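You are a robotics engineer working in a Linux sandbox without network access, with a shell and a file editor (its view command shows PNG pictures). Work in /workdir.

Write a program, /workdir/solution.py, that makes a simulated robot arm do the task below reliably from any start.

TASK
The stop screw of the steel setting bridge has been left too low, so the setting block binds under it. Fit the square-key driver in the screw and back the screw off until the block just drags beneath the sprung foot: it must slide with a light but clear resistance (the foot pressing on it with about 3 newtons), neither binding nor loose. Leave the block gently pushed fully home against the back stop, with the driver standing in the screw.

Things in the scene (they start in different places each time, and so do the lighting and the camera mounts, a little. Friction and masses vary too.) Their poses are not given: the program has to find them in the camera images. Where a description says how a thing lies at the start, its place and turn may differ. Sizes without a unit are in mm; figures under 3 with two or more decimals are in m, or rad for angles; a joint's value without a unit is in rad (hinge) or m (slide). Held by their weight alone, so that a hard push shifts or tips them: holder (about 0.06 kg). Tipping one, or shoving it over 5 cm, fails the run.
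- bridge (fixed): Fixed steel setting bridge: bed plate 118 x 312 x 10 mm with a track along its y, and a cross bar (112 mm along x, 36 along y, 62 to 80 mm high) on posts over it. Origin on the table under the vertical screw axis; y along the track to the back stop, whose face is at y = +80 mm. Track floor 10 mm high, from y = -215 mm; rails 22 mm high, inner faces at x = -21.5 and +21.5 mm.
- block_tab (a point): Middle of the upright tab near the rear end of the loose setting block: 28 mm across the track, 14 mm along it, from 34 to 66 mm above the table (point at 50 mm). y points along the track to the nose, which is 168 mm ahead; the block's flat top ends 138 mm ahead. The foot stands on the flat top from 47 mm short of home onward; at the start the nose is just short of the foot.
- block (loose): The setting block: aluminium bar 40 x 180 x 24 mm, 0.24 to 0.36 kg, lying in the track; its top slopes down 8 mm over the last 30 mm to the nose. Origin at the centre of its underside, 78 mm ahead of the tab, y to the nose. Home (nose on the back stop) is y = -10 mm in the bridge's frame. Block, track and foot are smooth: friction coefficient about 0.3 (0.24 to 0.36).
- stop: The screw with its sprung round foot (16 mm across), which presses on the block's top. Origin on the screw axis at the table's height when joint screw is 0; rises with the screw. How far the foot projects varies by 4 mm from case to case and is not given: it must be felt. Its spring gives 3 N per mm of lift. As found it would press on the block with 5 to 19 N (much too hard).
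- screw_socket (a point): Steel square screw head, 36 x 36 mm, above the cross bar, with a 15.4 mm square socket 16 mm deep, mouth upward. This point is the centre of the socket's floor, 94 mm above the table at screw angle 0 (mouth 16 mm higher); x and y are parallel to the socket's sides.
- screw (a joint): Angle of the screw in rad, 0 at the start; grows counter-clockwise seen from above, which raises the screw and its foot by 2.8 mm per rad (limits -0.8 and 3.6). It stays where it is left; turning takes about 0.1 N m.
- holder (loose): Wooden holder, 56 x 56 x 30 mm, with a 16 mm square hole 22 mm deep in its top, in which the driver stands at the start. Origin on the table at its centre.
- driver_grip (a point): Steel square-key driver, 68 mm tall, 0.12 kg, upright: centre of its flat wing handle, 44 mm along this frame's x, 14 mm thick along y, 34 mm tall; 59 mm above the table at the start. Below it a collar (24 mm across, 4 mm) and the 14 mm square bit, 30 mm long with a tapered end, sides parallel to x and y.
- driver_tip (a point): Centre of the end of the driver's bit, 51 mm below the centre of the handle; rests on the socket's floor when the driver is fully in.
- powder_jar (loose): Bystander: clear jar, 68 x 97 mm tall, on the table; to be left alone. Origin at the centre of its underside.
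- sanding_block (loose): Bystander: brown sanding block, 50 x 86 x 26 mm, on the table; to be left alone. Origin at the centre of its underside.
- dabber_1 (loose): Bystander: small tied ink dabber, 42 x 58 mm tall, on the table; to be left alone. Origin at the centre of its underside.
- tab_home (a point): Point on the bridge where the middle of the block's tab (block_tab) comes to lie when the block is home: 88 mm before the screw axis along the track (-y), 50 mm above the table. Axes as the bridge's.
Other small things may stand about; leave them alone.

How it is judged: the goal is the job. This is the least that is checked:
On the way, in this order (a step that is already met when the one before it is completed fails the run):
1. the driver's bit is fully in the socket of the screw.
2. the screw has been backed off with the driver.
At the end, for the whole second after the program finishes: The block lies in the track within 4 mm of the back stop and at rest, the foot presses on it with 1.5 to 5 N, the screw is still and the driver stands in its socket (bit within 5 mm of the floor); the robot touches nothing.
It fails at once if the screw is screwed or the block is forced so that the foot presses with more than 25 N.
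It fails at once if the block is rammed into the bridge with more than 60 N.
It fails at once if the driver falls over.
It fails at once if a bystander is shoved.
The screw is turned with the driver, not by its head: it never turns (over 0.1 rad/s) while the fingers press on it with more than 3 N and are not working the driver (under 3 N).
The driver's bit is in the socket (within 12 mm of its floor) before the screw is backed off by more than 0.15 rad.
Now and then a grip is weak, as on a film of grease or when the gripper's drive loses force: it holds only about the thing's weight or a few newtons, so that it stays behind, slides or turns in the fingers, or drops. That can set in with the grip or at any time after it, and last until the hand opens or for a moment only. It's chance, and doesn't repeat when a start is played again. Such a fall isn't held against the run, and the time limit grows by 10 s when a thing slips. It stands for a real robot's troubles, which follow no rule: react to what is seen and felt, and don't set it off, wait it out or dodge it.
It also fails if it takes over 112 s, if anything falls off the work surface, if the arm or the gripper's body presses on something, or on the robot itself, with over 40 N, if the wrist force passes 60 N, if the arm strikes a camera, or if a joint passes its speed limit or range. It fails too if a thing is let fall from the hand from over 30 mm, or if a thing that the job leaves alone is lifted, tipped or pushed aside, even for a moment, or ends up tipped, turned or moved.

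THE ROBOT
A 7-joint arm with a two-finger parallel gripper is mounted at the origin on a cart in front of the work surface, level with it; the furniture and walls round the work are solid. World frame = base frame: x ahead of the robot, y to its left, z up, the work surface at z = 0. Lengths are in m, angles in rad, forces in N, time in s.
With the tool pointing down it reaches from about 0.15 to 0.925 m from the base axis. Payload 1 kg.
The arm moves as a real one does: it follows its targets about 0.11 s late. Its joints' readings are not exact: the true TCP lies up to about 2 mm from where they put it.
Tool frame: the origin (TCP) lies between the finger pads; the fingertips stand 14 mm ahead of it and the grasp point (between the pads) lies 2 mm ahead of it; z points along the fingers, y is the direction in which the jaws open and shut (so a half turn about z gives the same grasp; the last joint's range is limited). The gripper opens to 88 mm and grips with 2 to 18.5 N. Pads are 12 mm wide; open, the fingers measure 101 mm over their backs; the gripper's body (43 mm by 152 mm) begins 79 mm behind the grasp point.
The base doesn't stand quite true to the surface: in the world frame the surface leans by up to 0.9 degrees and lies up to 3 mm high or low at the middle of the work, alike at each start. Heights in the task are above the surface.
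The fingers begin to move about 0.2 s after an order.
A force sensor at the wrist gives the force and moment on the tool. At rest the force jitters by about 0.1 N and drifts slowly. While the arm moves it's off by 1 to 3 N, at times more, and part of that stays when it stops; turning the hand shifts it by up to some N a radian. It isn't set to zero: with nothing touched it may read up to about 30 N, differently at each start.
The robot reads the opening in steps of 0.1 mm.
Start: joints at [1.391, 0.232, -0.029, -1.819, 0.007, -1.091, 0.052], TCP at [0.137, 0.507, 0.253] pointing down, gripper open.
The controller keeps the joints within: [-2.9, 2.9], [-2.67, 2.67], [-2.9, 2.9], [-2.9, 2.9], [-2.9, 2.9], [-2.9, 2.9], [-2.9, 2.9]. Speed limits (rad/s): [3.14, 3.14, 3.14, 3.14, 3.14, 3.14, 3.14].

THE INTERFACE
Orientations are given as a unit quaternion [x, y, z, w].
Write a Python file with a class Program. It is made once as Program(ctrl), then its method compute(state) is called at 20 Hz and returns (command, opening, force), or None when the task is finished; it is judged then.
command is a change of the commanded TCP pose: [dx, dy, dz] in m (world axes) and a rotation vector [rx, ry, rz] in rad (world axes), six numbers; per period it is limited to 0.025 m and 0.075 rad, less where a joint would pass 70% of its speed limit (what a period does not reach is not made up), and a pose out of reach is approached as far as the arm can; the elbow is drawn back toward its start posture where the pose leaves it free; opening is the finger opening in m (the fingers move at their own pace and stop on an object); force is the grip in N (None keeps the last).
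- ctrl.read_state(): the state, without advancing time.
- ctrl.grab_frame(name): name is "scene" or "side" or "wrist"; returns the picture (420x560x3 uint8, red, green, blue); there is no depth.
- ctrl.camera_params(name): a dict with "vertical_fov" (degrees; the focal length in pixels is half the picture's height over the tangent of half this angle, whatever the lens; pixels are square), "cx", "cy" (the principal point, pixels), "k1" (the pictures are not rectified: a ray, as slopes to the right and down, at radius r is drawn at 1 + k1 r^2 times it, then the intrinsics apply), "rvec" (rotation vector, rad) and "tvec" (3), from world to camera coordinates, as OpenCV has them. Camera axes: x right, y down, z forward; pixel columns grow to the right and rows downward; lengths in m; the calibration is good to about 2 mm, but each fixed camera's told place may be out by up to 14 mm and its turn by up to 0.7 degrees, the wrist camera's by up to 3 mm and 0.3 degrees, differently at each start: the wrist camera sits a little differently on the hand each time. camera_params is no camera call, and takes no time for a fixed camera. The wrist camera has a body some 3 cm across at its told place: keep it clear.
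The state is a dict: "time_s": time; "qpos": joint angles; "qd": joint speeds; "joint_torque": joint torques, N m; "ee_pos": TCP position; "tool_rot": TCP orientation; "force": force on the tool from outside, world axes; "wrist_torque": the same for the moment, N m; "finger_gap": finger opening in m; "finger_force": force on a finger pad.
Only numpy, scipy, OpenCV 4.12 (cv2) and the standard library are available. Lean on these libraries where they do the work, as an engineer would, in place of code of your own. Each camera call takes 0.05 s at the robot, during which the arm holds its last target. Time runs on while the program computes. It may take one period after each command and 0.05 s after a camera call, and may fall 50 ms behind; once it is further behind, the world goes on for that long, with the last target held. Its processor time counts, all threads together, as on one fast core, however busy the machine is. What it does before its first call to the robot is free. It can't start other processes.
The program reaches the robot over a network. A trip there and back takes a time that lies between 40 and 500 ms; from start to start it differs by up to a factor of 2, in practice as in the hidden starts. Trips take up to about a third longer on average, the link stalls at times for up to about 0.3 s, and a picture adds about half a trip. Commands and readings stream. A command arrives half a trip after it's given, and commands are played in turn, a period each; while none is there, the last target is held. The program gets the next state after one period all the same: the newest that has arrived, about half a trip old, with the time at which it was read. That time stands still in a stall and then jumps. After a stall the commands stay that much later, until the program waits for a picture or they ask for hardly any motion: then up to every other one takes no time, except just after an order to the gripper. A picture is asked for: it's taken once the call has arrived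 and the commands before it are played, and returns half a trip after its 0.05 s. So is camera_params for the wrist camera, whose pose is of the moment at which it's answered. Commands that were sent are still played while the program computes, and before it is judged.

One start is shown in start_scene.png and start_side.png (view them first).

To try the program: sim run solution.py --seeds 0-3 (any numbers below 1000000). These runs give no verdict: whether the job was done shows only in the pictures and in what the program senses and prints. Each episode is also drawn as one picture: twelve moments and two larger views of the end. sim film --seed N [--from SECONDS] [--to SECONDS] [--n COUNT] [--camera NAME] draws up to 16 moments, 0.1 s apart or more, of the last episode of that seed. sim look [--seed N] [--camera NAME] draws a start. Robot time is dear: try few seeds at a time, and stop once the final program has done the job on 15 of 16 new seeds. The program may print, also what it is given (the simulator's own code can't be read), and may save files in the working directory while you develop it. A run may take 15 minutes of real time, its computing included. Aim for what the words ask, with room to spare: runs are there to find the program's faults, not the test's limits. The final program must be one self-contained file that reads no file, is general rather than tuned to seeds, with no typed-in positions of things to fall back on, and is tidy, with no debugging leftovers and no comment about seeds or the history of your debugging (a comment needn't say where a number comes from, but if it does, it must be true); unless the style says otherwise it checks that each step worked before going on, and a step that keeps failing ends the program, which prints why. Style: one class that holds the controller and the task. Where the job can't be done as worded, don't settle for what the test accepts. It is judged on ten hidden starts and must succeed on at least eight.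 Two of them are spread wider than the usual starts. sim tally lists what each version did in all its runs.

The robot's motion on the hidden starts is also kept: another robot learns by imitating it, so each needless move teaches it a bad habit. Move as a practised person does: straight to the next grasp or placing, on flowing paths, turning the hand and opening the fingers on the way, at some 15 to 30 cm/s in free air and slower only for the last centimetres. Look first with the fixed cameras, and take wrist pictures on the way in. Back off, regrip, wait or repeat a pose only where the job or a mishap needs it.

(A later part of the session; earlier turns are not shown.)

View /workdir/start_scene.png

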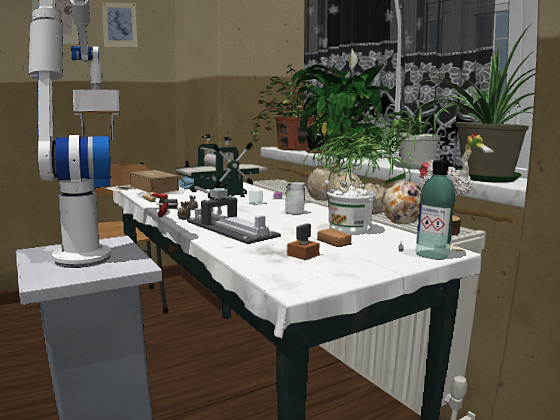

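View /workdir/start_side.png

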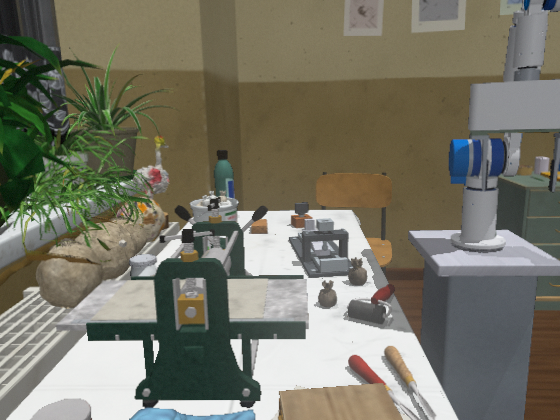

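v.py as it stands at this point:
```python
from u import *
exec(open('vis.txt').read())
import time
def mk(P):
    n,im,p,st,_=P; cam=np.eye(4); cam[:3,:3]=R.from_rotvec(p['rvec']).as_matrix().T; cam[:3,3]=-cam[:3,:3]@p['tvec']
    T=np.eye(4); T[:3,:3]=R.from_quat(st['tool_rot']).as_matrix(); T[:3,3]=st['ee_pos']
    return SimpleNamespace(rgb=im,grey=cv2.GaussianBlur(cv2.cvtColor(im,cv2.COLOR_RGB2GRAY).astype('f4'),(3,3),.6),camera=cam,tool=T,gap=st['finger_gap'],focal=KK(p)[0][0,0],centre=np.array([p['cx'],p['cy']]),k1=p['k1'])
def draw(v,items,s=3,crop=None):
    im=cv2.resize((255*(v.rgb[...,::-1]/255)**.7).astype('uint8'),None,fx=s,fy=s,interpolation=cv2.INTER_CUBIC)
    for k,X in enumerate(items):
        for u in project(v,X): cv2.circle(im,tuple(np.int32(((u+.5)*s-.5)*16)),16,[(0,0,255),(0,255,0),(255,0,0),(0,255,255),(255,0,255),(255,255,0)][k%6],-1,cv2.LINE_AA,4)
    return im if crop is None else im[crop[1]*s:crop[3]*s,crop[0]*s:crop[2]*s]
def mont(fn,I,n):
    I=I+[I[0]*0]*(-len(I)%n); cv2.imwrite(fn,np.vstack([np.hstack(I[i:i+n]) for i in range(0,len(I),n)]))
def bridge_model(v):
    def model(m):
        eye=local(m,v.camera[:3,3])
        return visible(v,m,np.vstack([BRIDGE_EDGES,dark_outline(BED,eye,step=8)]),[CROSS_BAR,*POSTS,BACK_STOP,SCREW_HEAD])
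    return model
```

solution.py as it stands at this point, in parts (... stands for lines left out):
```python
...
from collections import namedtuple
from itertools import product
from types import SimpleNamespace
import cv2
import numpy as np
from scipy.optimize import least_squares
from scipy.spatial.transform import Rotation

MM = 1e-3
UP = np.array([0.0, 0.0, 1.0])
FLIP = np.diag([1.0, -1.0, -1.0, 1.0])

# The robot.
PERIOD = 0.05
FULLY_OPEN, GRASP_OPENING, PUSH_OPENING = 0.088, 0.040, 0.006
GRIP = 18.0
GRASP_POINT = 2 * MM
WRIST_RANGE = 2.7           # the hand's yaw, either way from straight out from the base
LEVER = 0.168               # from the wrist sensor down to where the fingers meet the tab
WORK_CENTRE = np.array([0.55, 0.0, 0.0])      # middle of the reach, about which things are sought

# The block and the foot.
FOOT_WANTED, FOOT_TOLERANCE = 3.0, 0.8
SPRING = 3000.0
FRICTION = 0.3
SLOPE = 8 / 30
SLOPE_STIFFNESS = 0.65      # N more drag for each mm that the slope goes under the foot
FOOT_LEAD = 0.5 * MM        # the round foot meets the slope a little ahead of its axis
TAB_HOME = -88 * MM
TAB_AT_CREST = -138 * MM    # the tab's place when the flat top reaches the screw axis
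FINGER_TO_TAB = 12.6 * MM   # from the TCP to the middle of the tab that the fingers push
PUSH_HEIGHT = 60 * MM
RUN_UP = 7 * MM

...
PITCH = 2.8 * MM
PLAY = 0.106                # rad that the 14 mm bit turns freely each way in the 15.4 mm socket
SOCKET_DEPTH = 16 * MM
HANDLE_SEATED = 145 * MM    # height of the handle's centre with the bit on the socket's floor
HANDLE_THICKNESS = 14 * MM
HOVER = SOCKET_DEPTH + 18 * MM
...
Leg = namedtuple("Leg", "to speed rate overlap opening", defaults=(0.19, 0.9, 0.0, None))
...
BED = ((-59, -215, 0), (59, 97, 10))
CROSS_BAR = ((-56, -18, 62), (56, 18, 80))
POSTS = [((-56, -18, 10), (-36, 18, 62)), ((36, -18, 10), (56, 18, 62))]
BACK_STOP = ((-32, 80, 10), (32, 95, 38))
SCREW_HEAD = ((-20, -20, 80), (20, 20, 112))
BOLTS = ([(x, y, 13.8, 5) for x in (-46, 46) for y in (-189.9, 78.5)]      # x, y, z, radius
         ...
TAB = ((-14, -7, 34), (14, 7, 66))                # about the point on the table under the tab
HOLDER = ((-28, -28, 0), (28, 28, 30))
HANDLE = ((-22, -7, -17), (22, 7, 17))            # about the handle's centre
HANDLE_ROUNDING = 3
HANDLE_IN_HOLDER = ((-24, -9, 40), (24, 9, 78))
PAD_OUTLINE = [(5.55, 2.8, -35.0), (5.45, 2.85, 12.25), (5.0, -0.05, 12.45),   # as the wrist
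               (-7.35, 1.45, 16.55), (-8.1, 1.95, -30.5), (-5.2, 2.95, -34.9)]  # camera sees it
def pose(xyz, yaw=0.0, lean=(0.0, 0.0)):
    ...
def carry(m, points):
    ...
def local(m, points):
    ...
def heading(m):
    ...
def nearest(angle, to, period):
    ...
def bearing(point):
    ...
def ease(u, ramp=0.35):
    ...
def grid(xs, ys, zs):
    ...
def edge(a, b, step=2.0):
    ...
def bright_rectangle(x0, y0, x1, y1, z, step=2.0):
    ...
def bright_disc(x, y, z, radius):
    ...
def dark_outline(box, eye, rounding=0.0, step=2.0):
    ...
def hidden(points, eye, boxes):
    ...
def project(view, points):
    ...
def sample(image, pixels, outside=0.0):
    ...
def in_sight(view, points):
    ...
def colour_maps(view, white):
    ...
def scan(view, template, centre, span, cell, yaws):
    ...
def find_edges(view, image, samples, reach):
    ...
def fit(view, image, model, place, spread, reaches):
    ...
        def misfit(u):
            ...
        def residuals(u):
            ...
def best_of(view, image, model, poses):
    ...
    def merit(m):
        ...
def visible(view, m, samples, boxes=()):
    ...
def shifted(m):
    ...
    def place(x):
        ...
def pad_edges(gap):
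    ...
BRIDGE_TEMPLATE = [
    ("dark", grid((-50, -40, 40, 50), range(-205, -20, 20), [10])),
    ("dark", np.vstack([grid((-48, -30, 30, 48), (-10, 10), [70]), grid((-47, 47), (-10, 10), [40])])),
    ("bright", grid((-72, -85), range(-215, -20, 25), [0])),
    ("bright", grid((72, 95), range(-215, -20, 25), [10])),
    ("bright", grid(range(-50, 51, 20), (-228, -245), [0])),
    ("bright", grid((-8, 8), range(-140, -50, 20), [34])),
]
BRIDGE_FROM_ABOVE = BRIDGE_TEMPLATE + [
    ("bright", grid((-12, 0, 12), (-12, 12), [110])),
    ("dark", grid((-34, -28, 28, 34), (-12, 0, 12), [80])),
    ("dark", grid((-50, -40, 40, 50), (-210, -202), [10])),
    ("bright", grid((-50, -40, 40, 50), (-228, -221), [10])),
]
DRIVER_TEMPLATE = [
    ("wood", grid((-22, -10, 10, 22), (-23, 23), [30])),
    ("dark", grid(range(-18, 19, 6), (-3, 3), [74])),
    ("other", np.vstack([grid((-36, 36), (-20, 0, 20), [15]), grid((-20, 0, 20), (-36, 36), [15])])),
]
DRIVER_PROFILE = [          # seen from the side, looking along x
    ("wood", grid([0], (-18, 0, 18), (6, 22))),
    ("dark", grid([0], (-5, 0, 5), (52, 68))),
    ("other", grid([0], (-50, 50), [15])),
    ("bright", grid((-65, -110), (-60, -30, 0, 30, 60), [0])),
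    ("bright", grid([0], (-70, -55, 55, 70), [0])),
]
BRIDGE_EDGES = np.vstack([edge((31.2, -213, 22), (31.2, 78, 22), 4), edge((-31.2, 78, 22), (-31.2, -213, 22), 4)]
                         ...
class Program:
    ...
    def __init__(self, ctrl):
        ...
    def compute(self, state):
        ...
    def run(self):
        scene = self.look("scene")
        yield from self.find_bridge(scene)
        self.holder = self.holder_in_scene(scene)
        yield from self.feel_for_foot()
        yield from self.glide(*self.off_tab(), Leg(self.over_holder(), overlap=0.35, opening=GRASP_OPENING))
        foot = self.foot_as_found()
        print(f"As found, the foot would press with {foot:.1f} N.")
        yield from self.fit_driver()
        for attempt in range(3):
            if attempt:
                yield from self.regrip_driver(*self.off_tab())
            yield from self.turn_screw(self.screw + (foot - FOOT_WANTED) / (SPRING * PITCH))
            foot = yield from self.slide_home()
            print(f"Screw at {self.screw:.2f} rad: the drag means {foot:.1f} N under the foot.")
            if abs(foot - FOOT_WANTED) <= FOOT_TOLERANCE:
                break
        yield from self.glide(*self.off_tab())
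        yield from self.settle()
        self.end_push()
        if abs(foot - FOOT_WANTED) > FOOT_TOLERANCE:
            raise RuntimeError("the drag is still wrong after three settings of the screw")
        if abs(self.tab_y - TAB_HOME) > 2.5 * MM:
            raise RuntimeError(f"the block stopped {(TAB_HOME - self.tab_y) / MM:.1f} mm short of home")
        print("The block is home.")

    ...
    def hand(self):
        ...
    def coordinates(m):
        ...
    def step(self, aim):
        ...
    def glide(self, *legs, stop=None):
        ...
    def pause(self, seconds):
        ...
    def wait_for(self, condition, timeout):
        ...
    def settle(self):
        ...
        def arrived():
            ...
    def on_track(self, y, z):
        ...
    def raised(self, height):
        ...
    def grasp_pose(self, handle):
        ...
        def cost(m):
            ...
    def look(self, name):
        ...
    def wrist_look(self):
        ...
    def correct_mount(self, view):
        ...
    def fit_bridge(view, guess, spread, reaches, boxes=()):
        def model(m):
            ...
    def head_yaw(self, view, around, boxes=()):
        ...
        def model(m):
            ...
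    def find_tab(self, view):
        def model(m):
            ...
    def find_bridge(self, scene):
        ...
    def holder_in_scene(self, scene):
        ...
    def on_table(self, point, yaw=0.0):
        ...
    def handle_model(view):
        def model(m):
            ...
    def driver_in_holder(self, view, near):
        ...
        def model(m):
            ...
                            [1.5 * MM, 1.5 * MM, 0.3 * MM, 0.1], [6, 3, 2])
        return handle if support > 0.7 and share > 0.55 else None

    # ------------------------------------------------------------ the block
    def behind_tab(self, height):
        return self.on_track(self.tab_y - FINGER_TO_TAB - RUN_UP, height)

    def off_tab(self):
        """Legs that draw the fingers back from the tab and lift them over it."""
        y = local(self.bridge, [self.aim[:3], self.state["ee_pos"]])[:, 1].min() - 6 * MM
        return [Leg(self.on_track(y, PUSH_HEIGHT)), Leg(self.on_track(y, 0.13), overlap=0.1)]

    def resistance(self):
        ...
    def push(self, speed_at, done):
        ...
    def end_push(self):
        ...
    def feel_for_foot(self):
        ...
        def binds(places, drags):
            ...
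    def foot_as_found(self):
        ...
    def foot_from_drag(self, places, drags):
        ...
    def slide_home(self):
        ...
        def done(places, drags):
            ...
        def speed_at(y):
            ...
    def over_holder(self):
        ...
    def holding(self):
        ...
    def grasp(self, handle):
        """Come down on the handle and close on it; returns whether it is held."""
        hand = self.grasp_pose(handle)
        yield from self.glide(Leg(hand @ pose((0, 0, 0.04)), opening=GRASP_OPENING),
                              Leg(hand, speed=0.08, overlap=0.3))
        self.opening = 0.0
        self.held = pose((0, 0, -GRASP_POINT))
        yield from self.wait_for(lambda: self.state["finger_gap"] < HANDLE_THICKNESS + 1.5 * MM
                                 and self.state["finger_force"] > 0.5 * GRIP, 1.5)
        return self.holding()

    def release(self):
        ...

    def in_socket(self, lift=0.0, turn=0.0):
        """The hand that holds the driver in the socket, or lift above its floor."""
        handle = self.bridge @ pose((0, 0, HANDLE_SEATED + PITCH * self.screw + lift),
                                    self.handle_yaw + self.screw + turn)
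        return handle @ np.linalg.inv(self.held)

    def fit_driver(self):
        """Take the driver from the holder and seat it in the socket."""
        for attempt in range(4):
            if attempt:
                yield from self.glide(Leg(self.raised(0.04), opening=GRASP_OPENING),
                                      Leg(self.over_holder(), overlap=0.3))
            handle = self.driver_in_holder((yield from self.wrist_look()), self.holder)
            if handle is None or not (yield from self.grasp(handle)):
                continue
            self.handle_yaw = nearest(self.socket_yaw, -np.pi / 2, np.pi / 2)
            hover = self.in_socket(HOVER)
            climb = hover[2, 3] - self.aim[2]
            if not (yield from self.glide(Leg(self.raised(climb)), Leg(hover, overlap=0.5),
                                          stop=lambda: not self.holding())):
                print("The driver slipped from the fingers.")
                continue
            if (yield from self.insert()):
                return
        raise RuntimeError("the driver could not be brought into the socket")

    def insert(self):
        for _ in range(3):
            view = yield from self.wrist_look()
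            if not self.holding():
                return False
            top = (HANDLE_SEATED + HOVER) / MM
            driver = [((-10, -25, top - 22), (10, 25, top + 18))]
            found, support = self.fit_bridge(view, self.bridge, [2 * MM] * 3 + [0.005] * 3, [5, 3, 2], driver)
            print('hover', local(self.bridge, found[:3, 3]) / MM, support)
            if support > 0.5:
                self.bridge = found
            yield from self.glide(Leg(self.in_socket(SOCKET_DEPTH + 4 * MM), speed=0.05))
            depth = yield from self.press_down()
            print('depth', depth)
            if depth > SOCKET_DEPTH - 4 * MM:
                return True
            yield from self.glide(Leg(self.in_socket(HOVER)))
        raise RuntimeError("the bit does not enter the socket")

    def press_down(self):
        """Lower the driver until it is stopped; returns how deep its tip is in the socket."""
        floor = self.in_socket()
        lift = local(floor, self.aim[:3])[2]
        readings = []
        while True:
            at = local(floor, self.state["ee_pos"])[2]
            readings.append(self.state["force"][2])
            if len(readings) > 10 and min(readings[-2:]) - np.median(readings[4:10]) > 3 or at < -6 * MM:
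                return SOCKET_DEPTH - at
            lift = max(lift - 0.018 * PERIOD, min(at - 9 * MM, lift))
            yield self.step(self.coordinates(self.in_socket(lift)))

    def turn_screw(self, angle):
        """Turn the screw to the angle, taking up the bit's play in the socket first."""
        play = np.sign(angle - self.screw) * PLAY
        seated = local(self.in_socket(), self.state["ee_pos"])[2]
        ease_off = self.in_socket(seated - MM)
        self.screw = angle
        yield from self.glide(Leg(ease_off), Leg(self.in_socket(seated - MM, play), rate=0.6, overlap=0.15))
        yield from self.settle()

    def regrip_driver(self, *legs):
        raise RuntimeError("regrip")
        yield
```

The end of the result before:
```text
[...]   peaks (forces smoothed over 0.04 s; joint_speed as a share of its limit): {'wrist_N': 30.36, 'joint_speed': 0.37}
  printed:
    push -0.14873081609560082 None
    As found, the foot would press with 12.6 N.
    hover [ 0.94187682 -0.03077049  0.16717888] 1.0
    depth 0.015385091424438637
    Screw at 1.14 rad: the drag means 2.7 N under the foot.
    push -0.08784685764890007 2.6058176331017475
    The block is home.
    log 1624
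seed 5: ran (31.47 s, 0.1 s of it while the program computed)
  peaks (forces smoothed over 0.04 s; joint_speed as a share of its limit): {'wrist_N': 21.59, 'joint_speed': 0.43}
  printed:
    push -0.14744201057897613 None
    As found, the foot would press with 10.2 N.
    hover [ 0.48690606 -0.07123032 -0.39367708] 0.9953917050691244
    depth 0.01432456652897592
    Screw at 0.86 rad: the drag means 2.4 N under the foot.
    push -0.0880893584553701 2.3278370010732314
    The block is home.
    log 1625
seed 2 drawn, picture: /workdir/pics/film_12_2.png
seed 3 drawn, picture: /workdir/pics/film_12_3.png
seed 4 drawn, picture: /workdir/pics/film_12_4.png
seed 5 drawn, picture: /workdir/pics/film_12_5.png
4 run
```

```bash
cd /workdir; sed -i "s/exec(open('vis.txt').read())/exec(open('solution.py').read())/" v.py; cat > t6.py <<'E'
from v import *
import sys
pp=[];I=[]
for f in sys.argv[1:]:
    L,V,T,b=pickle.load(open('d/r_%s.pkl'%f,'rb'))
    K=[l for l in L if any(k in l['tag'] for k in('insert','turn_screw','release'))]
    t=col(K,'time_s'); F=col(K,'force')-K[3]['force']; M=col(K,'wrist_torque')-K[3]['wrist_torque']; a=col(K,'aim')
    yaw=np.array([heading(pose((0,0,0))@np.pad(R.from_quat(q).as_matrix(),(0,1))) for q in col(K,'tool_rot')])
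    pp+=[('F, Mz*100, gap-14*10',t,np.c_[F,M[:,2]*100,np.minimum(col(K,'finger_gap')*1000-14,2)*10]),('pos err mm, yaw err*100',t,np.c_[(col(K,'ee_pos')-a[:,:3])*1000,np.clip((yaw-a[:,3])*100,-10,10)])]
    print(f,'end yaw err',(yaw-a[:,3])[-3:],col(K,'finger_gap')[-14:]*1000, K[-14]['finger_force'])
    v=V[-1]; m=v.tool@FLIP@pose((0,0,-GRASP_POINT)); I.append(draw(v,[carry(m,dark_outline(HANDLE,local(m,v.camera[:3,3]),3,3)[:,0])],4,(160,150,370,390)))
plot('m0.png',pp); mont('m1.png',I,2)
last=None
for l in L:
    if l['tag']!=last: print(round(l['time_s'],2),l['tag']); last=l['tag']
E
python t6.py 1623 1622 1624 1625
```

View /workdir/m0.png

View /workdir/m1.png

View /workdir/pics/film_12_2.png

```text
1623 end yaw err [-0.0003  0.0006  0.0005] [13.86  13.86  13.86  13.86  13.86  13.86  13.86  13.86  13.86  13.86  13.86  13.86  16.002 19.026] 18.028829097747803
1622 end yaw err [-0.0008  0.0001  0.0001] [13.86 13.86 13.86 13.86 13.86 13.86 13.86 13.86 13.86 13.86 13.86 13.86 14.49 21.42] 18.00534725189209
1624 end yaw err [-0.0005  0.0006  0.0004] [13.86  13.86  13.86  13.86  13.86  13.86  13.86  13.86  13.86  13.86  13.86  13.86  17.892 24.066] 18.020973801612854
1625 end yaw err [-0.0009  0.0003 -0.    ] [13.86  13.86  13.86  13.86  13.86  13.86  13.86  13.86  13.86  13.86  13.86  13.86  16.002 25.452] 18.036539554595947
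0.0 
0.27 find_bridge/glide
3.82 find_bridge/wrist_look/pause
4.63 feel_for_foot/glide
5.92 feel_for_foot/push
9.68 glide
11.72 fit_driver/wrist_look/pause
12.21 fit_driver/grasp/glide
13.91 fit_driver/grasp/wait_for
14.52 fit_driver/glide
17.66 fit_driver/insert/wrist_look/pause
18.2 fit_driver/insert/glide
18.56 fit_driver/insert/press_down
20.07 turn_screw/glide
21.76 turn_screw/settle/wait_for
21.89 slide_home/release/wait_for
22.41 slide_home/glide
24.42 slide_home/push
28.91 glide
29.81 settle/wait_for
```

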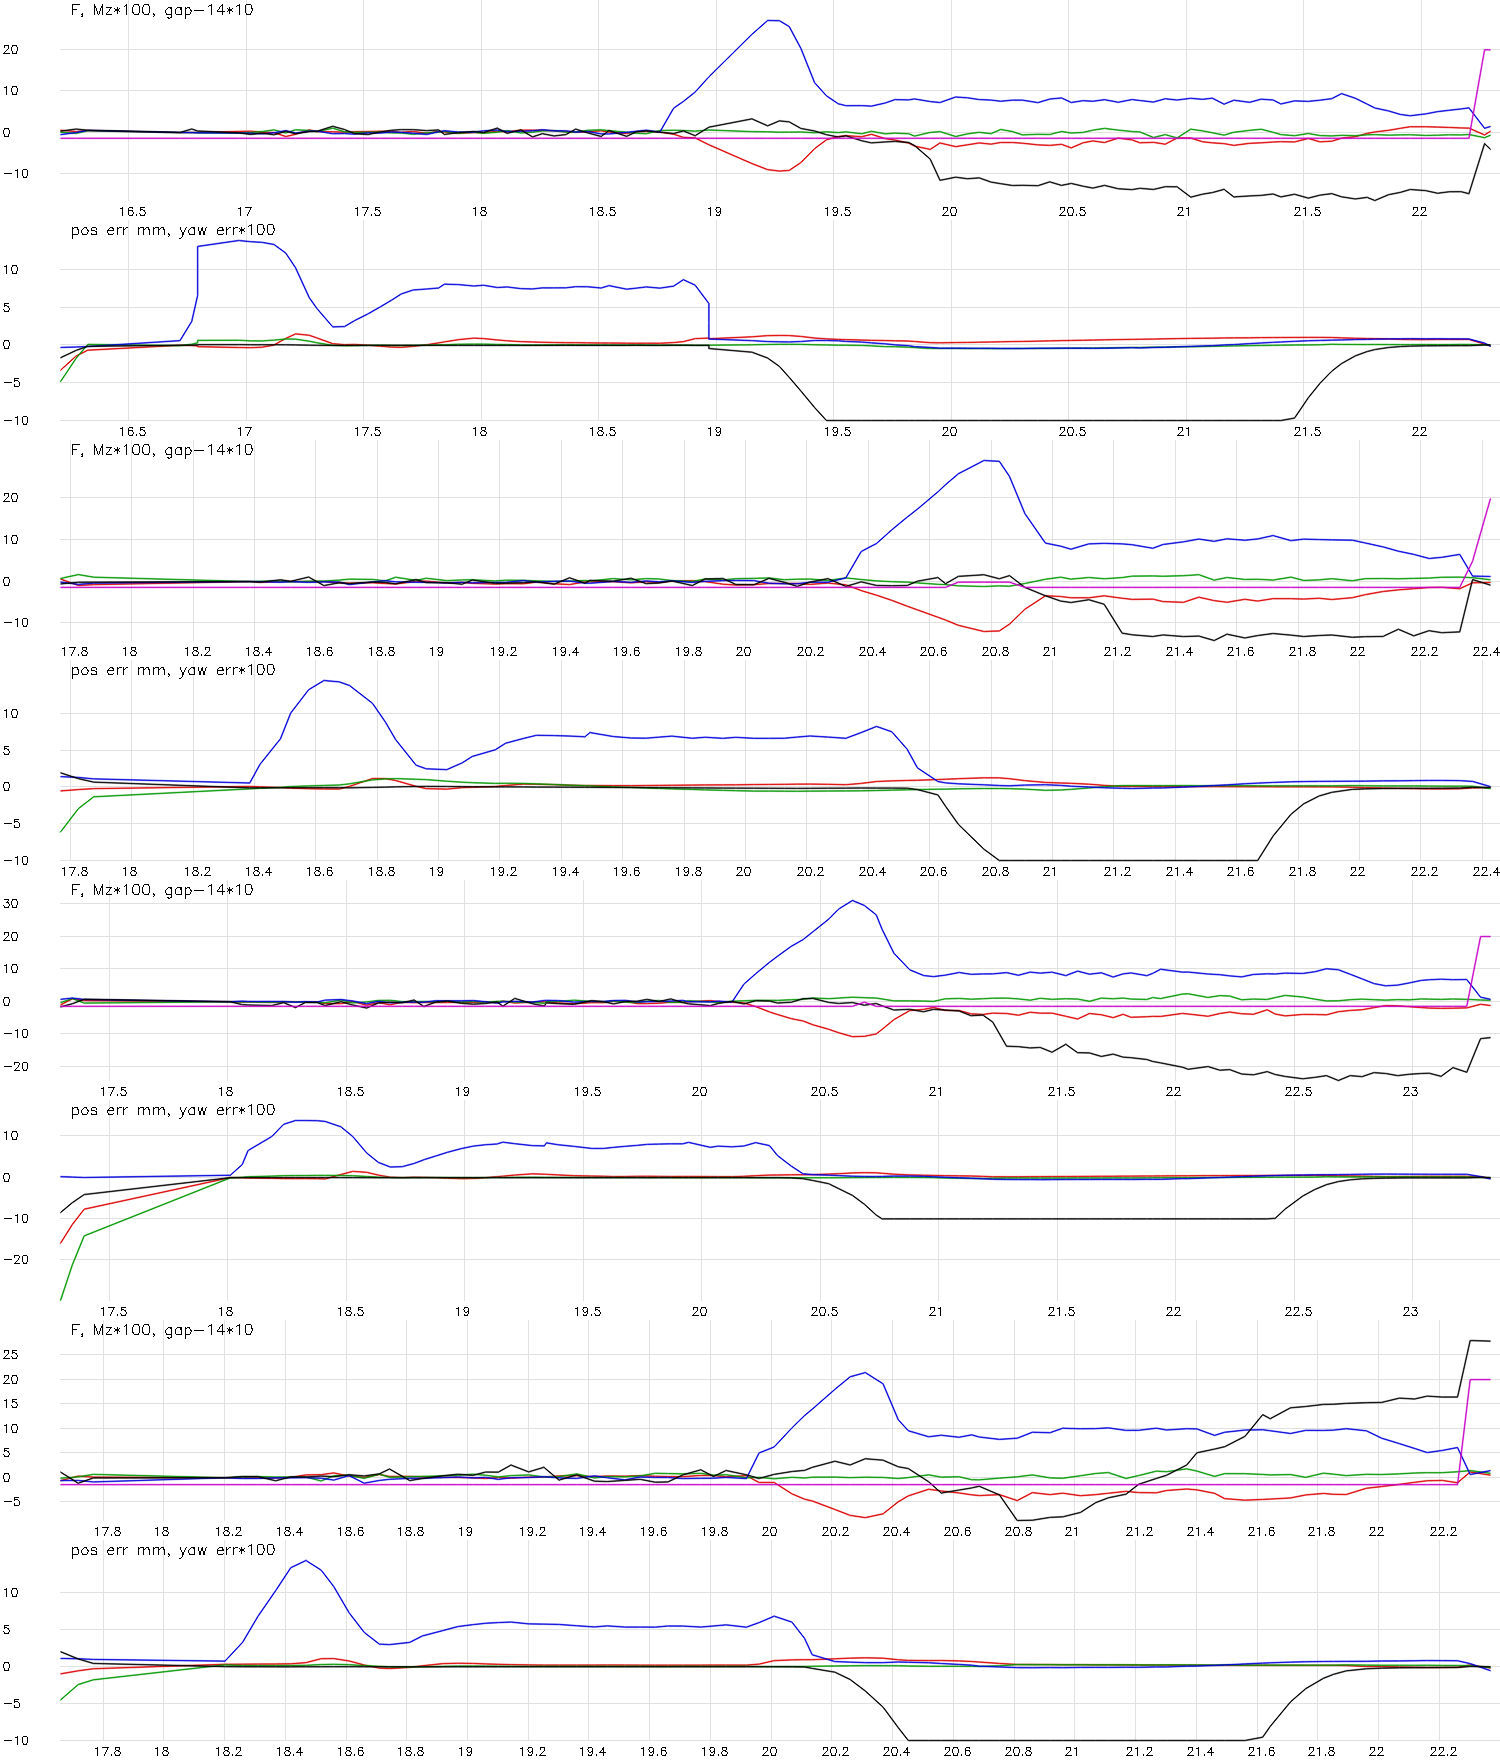

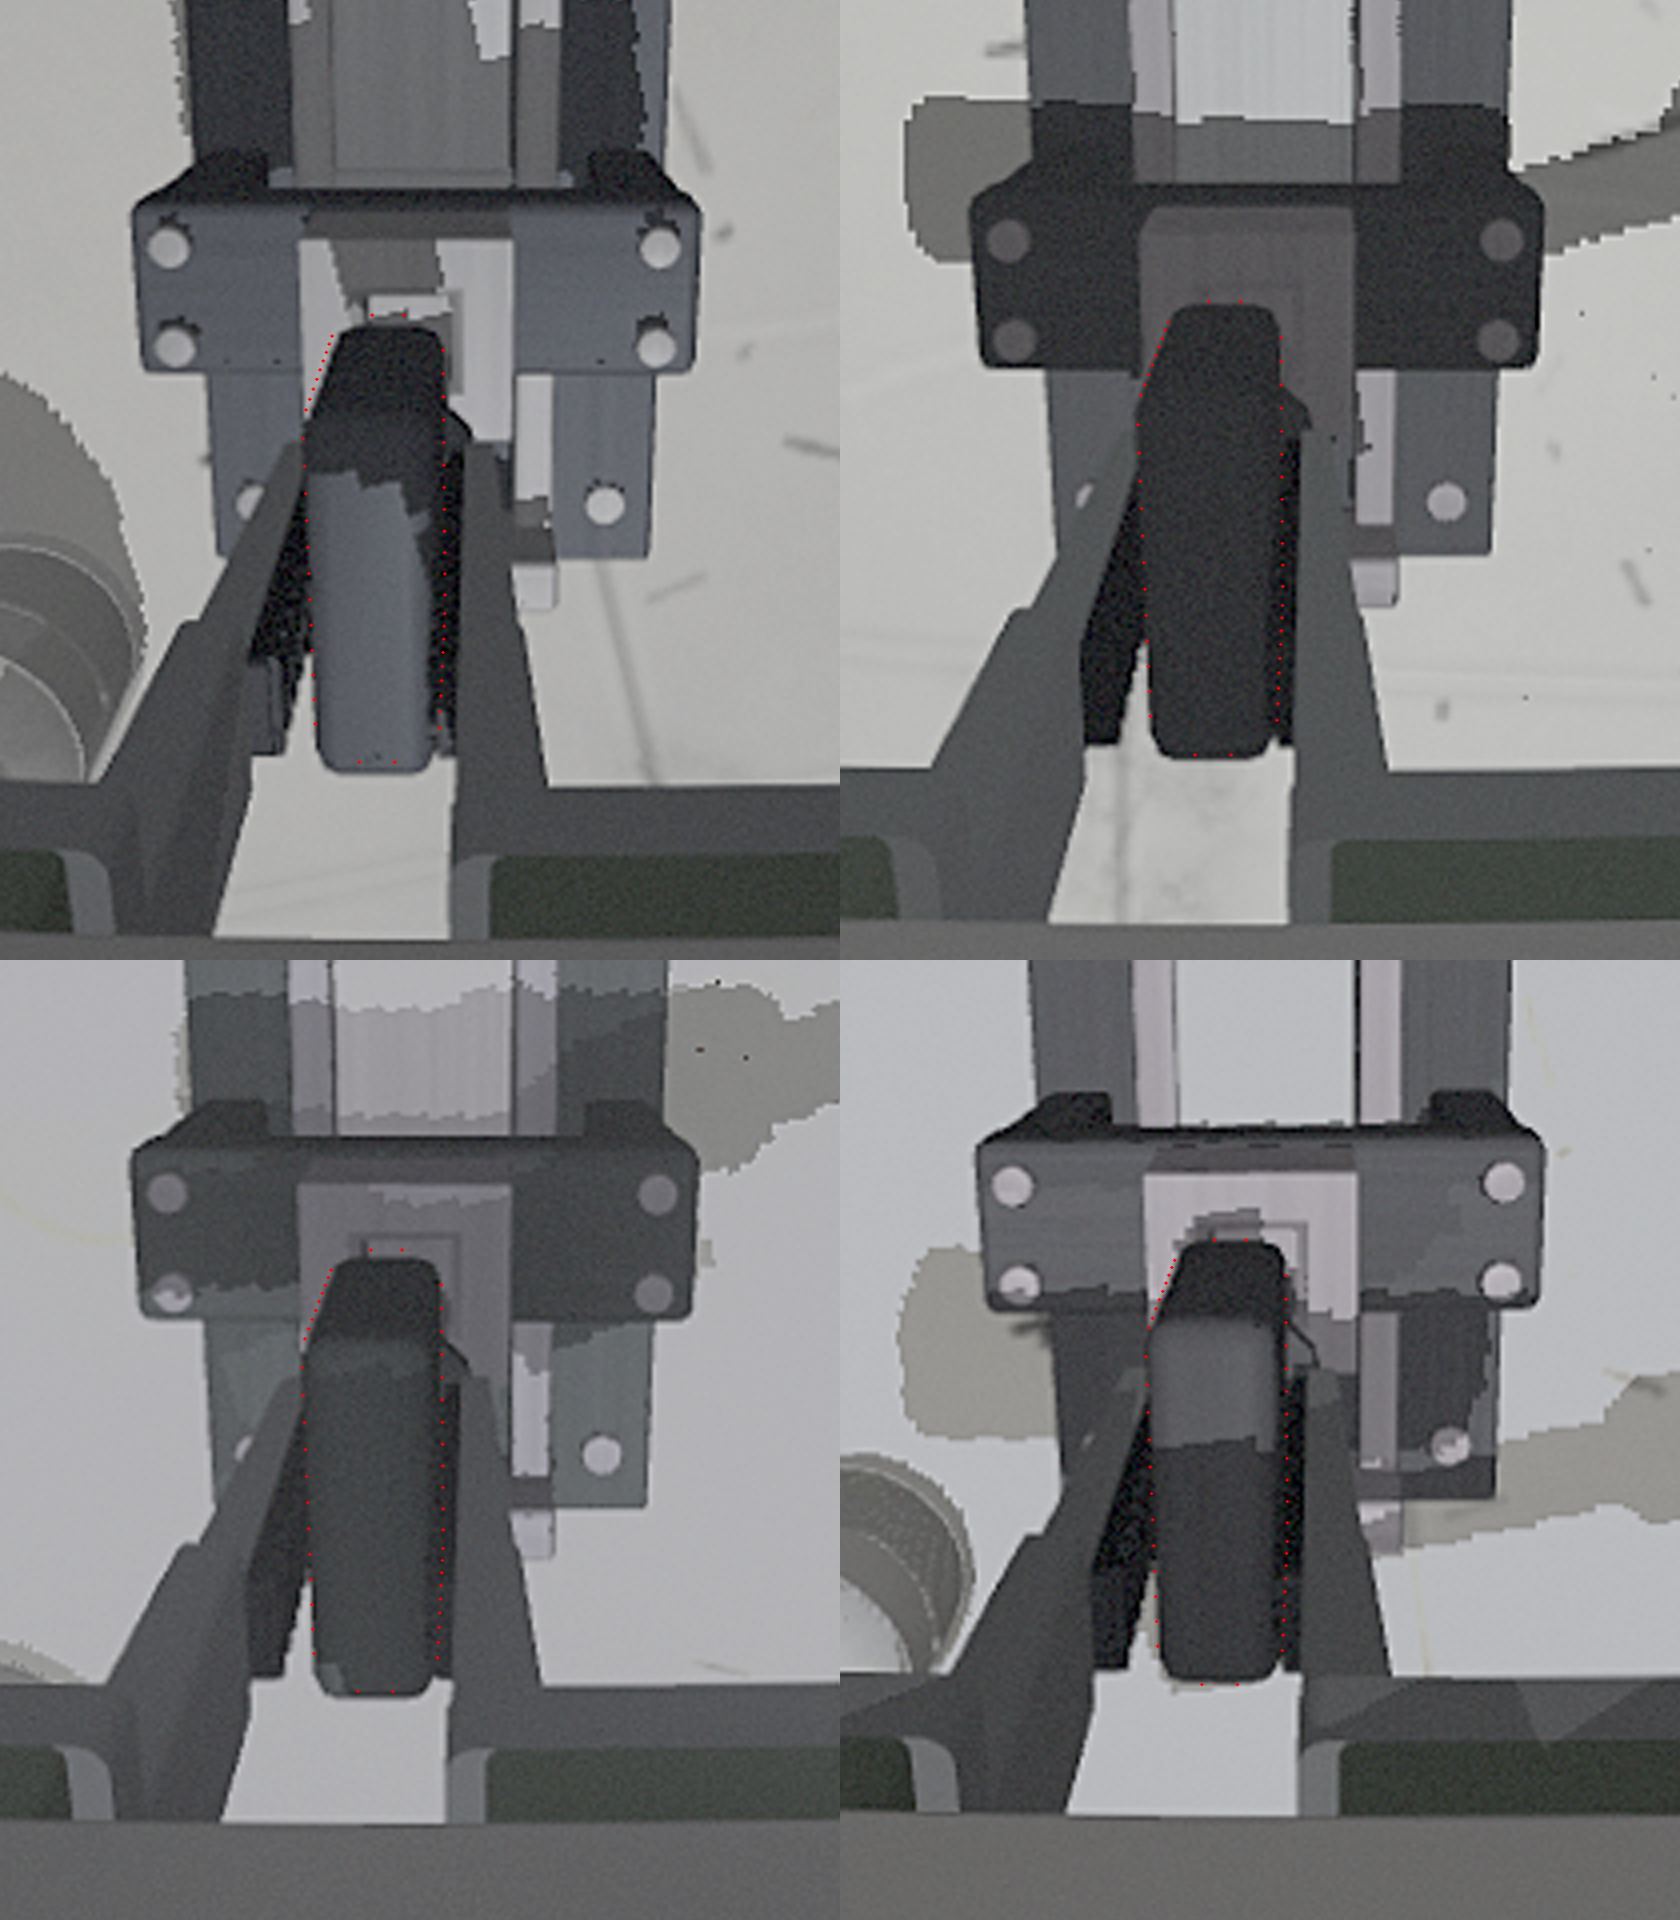

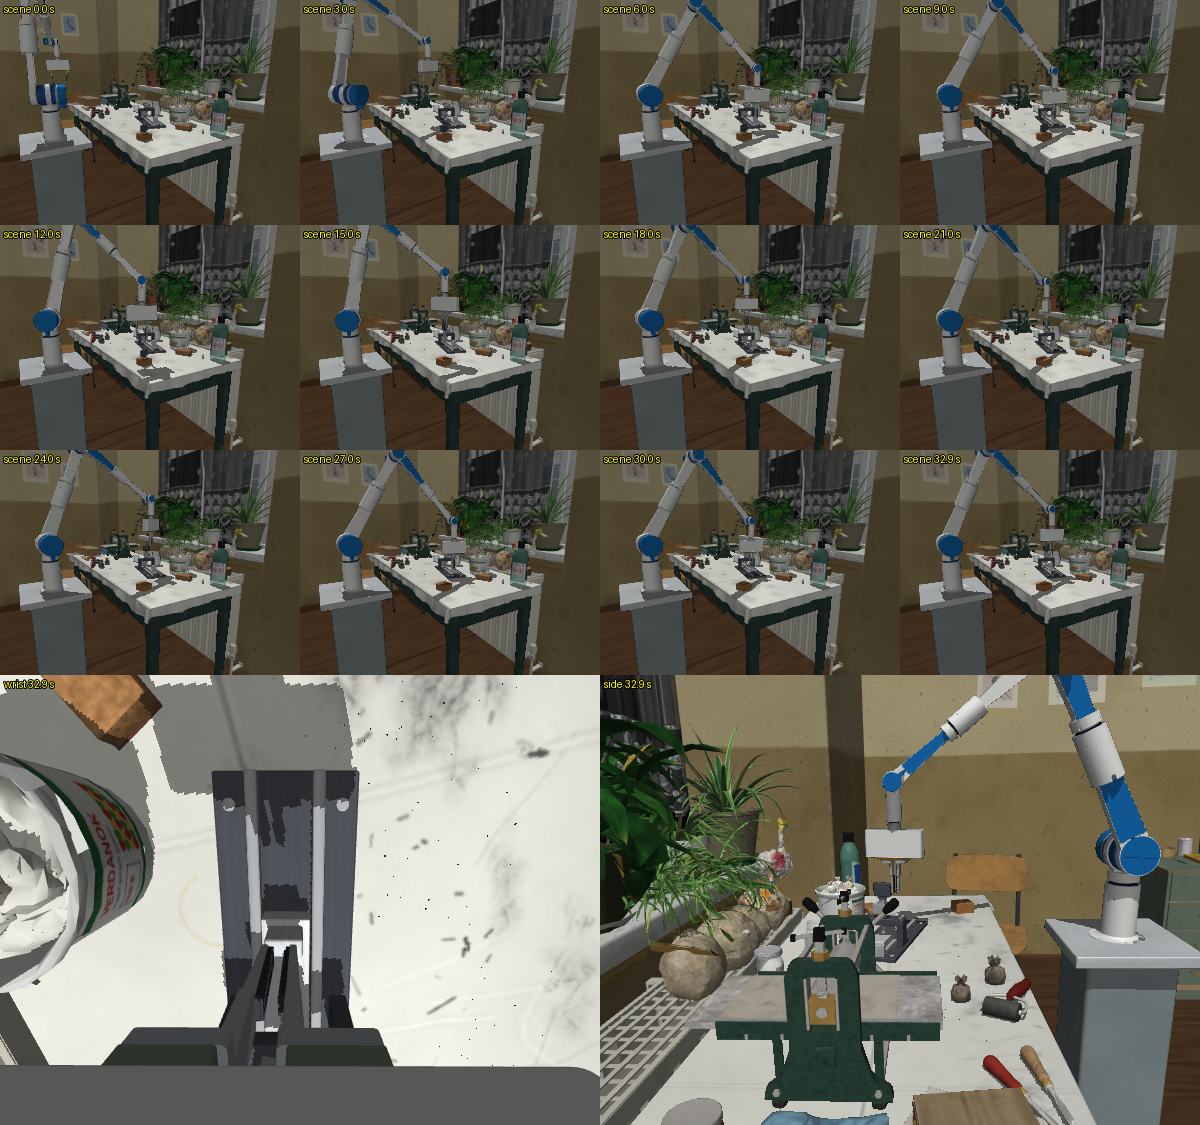

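```bash
cd /workdir; python - <<'E'
s=open('solution.py').read()
s=s[:s.index('    def fit_driver(self):')]
s+='''    def fit_driver(self):
        """Take the driver from the holder and seat it in the socket."""
        self.handle_yaw = nearest(self.socket_yaw, -np.pi / 2, np.pi / 2)
        for attempt in range(4):
            if attempt:
                yield from self.glide(Leg(self.raised(max(0.11 - self.aim[2], 0.0)), opening=GRASP_OPENING),
                                      Leg(self.over_holder(), overlap=0.3))
            handle = self.driver_in_holder((yield from self.wrist_look()), self.holder)
            if handle is None or not (yield from self.grasp(handle)):
                continue
            high = self.in_socket(HOVER + 15 * MM)
            carried = yield from self.glide(
                Leg(self.raised(high[2, 3] - self.aim[2])), Leg(high, overlap=0.55),
                Leg(self.in_socket(HOVER), overlap=0.25), stop=lambda: not self.holding())
            if carried and (yield from self.insert()):
                return
            print("The driver slipped from the fingers.")
        raise RuntimeError("the driver could not be brought into the socket")

    def see_held_driver(self, view):
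        """Update where the handle lies in the fingers, in case it has slid."""
        hand, model = view.tool @ FLIP, self.handle_model(view)
        level = local(hand, best_of(view, view.grey, model, [hand @ pose((x * MM, 0, z * MM))
                                    for x in (-1, 0, 1) for z in np.arange(-30, 22, 1.5)])[:3, 3])[2]
        slid = abs(level + GRASP_POINT) > 3 * MM
        start = pose((0, 0, level if slid else -GRASP_POINT))
        handle, support = fit(view, view.grey, model, lambda x: hand @ start @ pose((x[0], 0, x[1])),
                              [2 * MM, 2 * MM if slid else 0.2 * MM], [5, 3, 2])
        print('held', level / MM, local(hand, handle[:3, 3]) / MM, support)
        if support < 0.15:
            raise RuntimeError("the driver is not seen in the fingers")
        self.held = np.linalg.inv(hand) @ handle

    def depth(self):
        """How far the driver's tip is below the socket's mouth."""
        return SOCKET_DEPTH - local(self.in_socket(), self.state["ee_pos"])[2]

    def insert(self):
        """Line the bit up over the socket and seat it; returns False if the driver is lost."""
        for nudge in ((0, 0), (0, 0), (0, 1.5), (0, -1.5)):
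            view = yield from self.wrist_look()
            if not self.holding():
                return False
            driver = [((-10, -25, 125), (10, 25, 200))]
            found, support = self.fit_bridge(view, self.bridge, [2 * MM] * 3 + [0.005] * 3, [5, 3, 2], driver)
            print('hover', local(self.bridge, found[:3, 3]) / MM, support)
            if support > 0.5:
                self.bridge = found
            self.see_held_driver(view)
            self.held = self.held @ pose((nudge[1] * MM, nudge[0] * MM, 0))
            firm = yield from self.press_down()
            print('depth', self.depth(), firm)
            if not firm or self.depth() < SOCKET_DEPTH - 3.5 * MM:
                self.see_held_driver((yield from self.wrist_look()))
            if self.depth() > SOCKET_DEPTH - 5 * MM:
                if not firm or np.linalg.norm(self.held[:3, 3] + GRASP_POINT * UP) > 4 * MM:
                    print("The driver slid in the fingers; taking it afresh.")
                    yield from self.renew_grip(0.0)
                return True
            yield from self.glide(Leg(self.in_socket(HOVER), speed=0.08))
        raise RuntimeError("the bit does not enter the socket")

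    def press_down(self):
        """Lower the driver into the socket until it is stopped, then ease off to a light
        load. Returns whether it met a firm stop."""
        start = self.aim
        top = lift = local(self.in_socket(), start[:3])[2]
        aside = start - self.coordinates(self.in_socket(top))
        unloaded, loads, speed = [], [0.0], 0.0
        while min(loads[-2:]) < 2.5:
            depth = self.depth()
            if depth > SOCKET_DEPTH + 5 * MM:
                return False
            if depth < -MM or not unloaded:
                unloaded.append(self.state["force"][2])
            loads.append(self.state["force"][2] - np.median(unloaded))
            wanted = 0.04 if lift > SOCKET_DEPTH + 4 * MM else 0.014 if lift > 1.5 * MM else 0.005
            if lift < SOCKET_DEPTH and SOCKET_DEPTH - lift - depth > 12 * MM:
                wanted = 0.001
            speed += np.clip(wanted - speed, -0.01, 0.01)
            lift -= speed * PERIOD
            aside *= 0.7
            yield self.step(self.coordinates(self.in_socket(lift)) + aside)
        yield from self.glide(Leg(self.in_socket(SOCKET_DEPTH - self.depth() - 0.7 * MM)))
        return True

    def renew_grip(self, turn):
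        """Open, square the hand up to the handle (turn ahead of the socket) and close again."""
        yield from self.release()
        self.held = pose((0, 0, -GRASP_POINT))
        self.opening = TURN_OPENING
        yield from self.glide(Leg(self.in_socket(turn=turn), speed=0.05))
        if not (yield from self.close()):
            raise RuntimeError("the driver's handle is not between the fingers")

    def regrip_driver(self):
        """Go back from the tab to the driver standing in the screw."""
        handle = self.bridge @ pose((0, 0, HANDLE_SEATED + PITCH * self.screw), self.handle_yaw + self.screw)
        above = self.grasp_pose(handle) @ pose((0, 0, 0.05))
        rise = self.off_tab(height=0.2)
        yield from self.glide(*rise, Leg(above, overlap=0.2, opening=GRASP_OPENING))
        self.end_push()
        if not (yield from self.grasp(handle)):
            raise RuntimeError("the driver's handle is not between the fingers")
        self.handle_yaw = nearest(self.handle_yaw, self.aim[3] - heading(self.bridge) - self.screw, np.pi)

    def turn_screw(self, angle):
        """Turn the screw to the angle, taking up the bit's play in the socket first. If the
        handle prises the fingers apart, it has stayed behind: take it afresh and go on."""
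        if not -0.3 < angle < 2.8:
            raise RuntimeError(f"the screw would have to go to {angle:.1f} rad")
        for _ in range(4):
            play = np.sign(angle - self.screw) * PLAY
            lift = local(self.in_socket(), self.aim[:3])[2]
            self.screw = angle
            yield from self.glide(Leg(self.in_socket(lift, play), rate=0.7), stop=lambda: not self.holding())
            yield from self.settle()
            gap = self.state["finger_gap"]
            lag = np.arccos(min(HANDLE_THICKNESS / np.hypot(gap, PAD_WIDTH), 1)) - np.arctan2(PAD_WIDTH, gap)
            turned = nearest(self.aim[3] - heading(self.bridge) - self.handle_yaw, angle, 2 * np.pi)
            self.screw = turned - play - np.sign(play) * max(lag, 0.0)
            if abs(self.screw - angle) < 0.04:
                return
            if lag > 0.04:
                print("The driver turned in the fingers; taking it afresh.")
                yield from self.renew_grip(play)
        raise RuntimeError("the screw does not follow the hand")
'''
s=s.replace('''        self.opening = 0.0
        self.held = pose((0, 0, -GRASP_POINT))
        yield from self.wait_for(''','''        self.held = pose((0, 0, -GRASP_POINT))
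        return (yield from self.close())

    def close(self):
        self.opening = 0.0
        yield from self.wait_for(''')
s=s.replace("self.regrip_driver(*self.off_tab())","self.regrip_driver()").replace("def off_tab(self):","def off_tab(self, height=0.13):").replace("Leg(self.on_track(y, 0.13), overlap=0.1)","Leg(self.on_track(y, height), overlap=0.1)")
s=s.replace("FULLY_OPEN, GRASP_OPENING, PUSH_OPENING = 0.088, 0.040, 0.006","FULLY_OPEN, TURN_OPENING, GRASP_OPENING, PUSH_OPENING = 0.088, 0.056, 0.040, 0.006\nPAD_WIDTH = 12 * MM")
s=s.replace("FOOT_LEAD = 0.5 * MM ","FOOT_LEAD = 1.0 * MM ").replace("3.0, 0.8\n","3.0, 0.85\n")
open('solution.py','w').write(s)
E
cat solution.py tail.txt > dev.py; sim run dev.py --seeds 6-13 | grep -v drawn
```

```text
seed 6: ran (32.82 s, 0.21 s of it while the program computed)
  peaks (forces smoothed over 0.04 s; joint_speed as a share of its limit): {'wrist_N': 7.4, 'joint_speed': 0.5}
  printed:
    push -0.1460277912025224 None
    As found, the foot would press with 8.8 N.
    hover [0.54228342 0.25631262 0.64489006] 1.0
    held 4.1083399782928656e-15 [-3.38532949e-01 -3.65209486e-14 -1.76747490e+00] 0.8809523809523809
    depth 0.01695686222510863 True
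    Screw at 0.70 rad: the drag means 2.6 N under the foot.
    push -0.08843155862156407 2.6046359352267623
    The block is home.
    log 1747
seed 7: ran (33.06 s, 0.17 s of it while the program computed)
  peaks (forces smoothed over 0.04 s; joint_speed as a share of its limit): {'wrist_N': 12.66, 'joint_speed': 0.48}
  printed:
    push -0.15792107517152662 None
    As found, the foot would press with 18.8 N.
    hover [ 0.83161153  0.82787251 -0.33300031] 0.9684684684684685
    held 2.9999999999999933 [5.80118373e-01 3.09584866e-14 9.14834936e-01] 0.8837209302325582
    depth 0.013815873239426789 True
    Screw at 1.88 rad: the drag means 2.5 N under the foot.
    push -0.08914606631354374 2.5370711372160444
    The block is home.
    log 1748
seed 8: ran (37.29 s, 0.17 s of it while the program computed)
  peaks (forces smoothed over 0.04 s; joint_speed as a share of its limit): {'wrist_N': 10.92, 'joint_speed': 0.43}
  printed:
    push -0.1569113615927929 None
    As found, the foot would press with 18.4 N.
    hover [ 0.23007064  0.59371457 -0.3030341 ] 1.0
    held 6.85097622113675e-15 [-4.02569491e-02 -3.10326867e-14 -2.14848766e+00] 0.9318181818181818
    depth 0.015044849073209425 True
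    Screw at 1.83 rad: the drag means 3.1 N under the foot.
    push -0.08838496451867116 3.0022772240455287
    The block is home.
    log 1750
seed 9: ran (33.78 s, 0.26 s of it while the program computed)
  peaks (forces smoothed over 0.04 s; joint_speed as a share of its limit): {'wrist_N': 10.41, 'joint_speed': 0.41}
  printed:
    push -0.1431259792979178 None
    As found, the foot would press with 6.9 N.
    hover [-0.57534583 -0.21793223 -0.14731366] 1.0
    held -2.9999999999999996 [-2.94425940e-01 -5.55908726e-14 -2.02893040e+00] 0.8809523809523809
    depth 0.015324741030006507 True
    Screw at 0.46 rad: the drag means 3.7 N under the foot.
    push -0.0876780711369517 3.54893285646471
    The block is home.
    log 1749
seed 10: ran (9.08 s, 0.17 s of it while the program computed)
  peaks (forces smoothed over 0.04 s; joint_speed as a share of its limit): {'wrist_N': 0.44, 'joint_speed': 0.28}
  printed:
    Stopped: the bridge does not match in the wrist picture
    log 1782
seed 11: ran (38.49 s, 0.16 s of it while the program computed)
  peaks (forces smoothed over 0.04 s; joint_speed as a share of its limit): {'wrist_N': 11.89, 'joint_speed': 0.44}
  printed:
    push -0.15138928463828413 None
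    As found, the foot would press with 13.9 N.
    The driver slipped from the fingers.
    hover [ 0.78015764  0.51545421 -0.49635907] 0.995575221238938
    held 4.681567263334183e-15 [ 7.98035231e-01  3.90641302e-14 -1.99252981e+00] 0.6744186046511628
    depth 0.016704591234001746 True
    Screw at 1.30 rad: the drag means 2.7 N under the foot.
    push -0.08840288146852544 2.7500983663233436
    The block is home.
    log 1790
seed 12: ran (35.52 s, 0.15 s of it while the program computed)
  peaks (forces smoothed over 0.04 s; joint_speed as a share of its limit): {'wrist_N': 11.87, 'joint_speed': 0.35}
  printed:
    push -0.15680955138764366 None
    As found, the foot would press with 17.8 N.
    hover [ 0.50059811  0.6751722  -0.25143972] 1.0
    held -1.0757651103184622e-14 [-2.08596473e-01  1.50783577e-14 -1.92410728e+00] 0.7380952380952381
    depth 0.01615641234162325 True
    Screw at 1.76 rad: the drag means 3.4 N under the foot.
    push -0.08837936952755547 3.3750472093428825
    The block is home.
    log 1798
seed 13: ran (32.08 s, 0.15 s of it while the program computed)
  peaks (forces smoothed over 0.04 s; joint_speed as a share of its limit): {'wrist_N': 13.28, 'joint_speed': 0.56}
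  printed:
    push -0.14400961696703513 None
    As found, the foot would press with 8.6 N.
    hover [ 0.64123262  0.5021845  -0.08081277] 1.0
    held -1.5000000000000115 [ 6.72426526e-01  2.27570744e-14 -1.91751893e+00] 0.813953488372093
    depth 0.015724385980994175 True
    Screw at 0.67 rad: the drag means 2.9 N under the foot.
    push -0.0878543360448625 2.8036643531020173
    The block is home.
    log 1801
8 run
```

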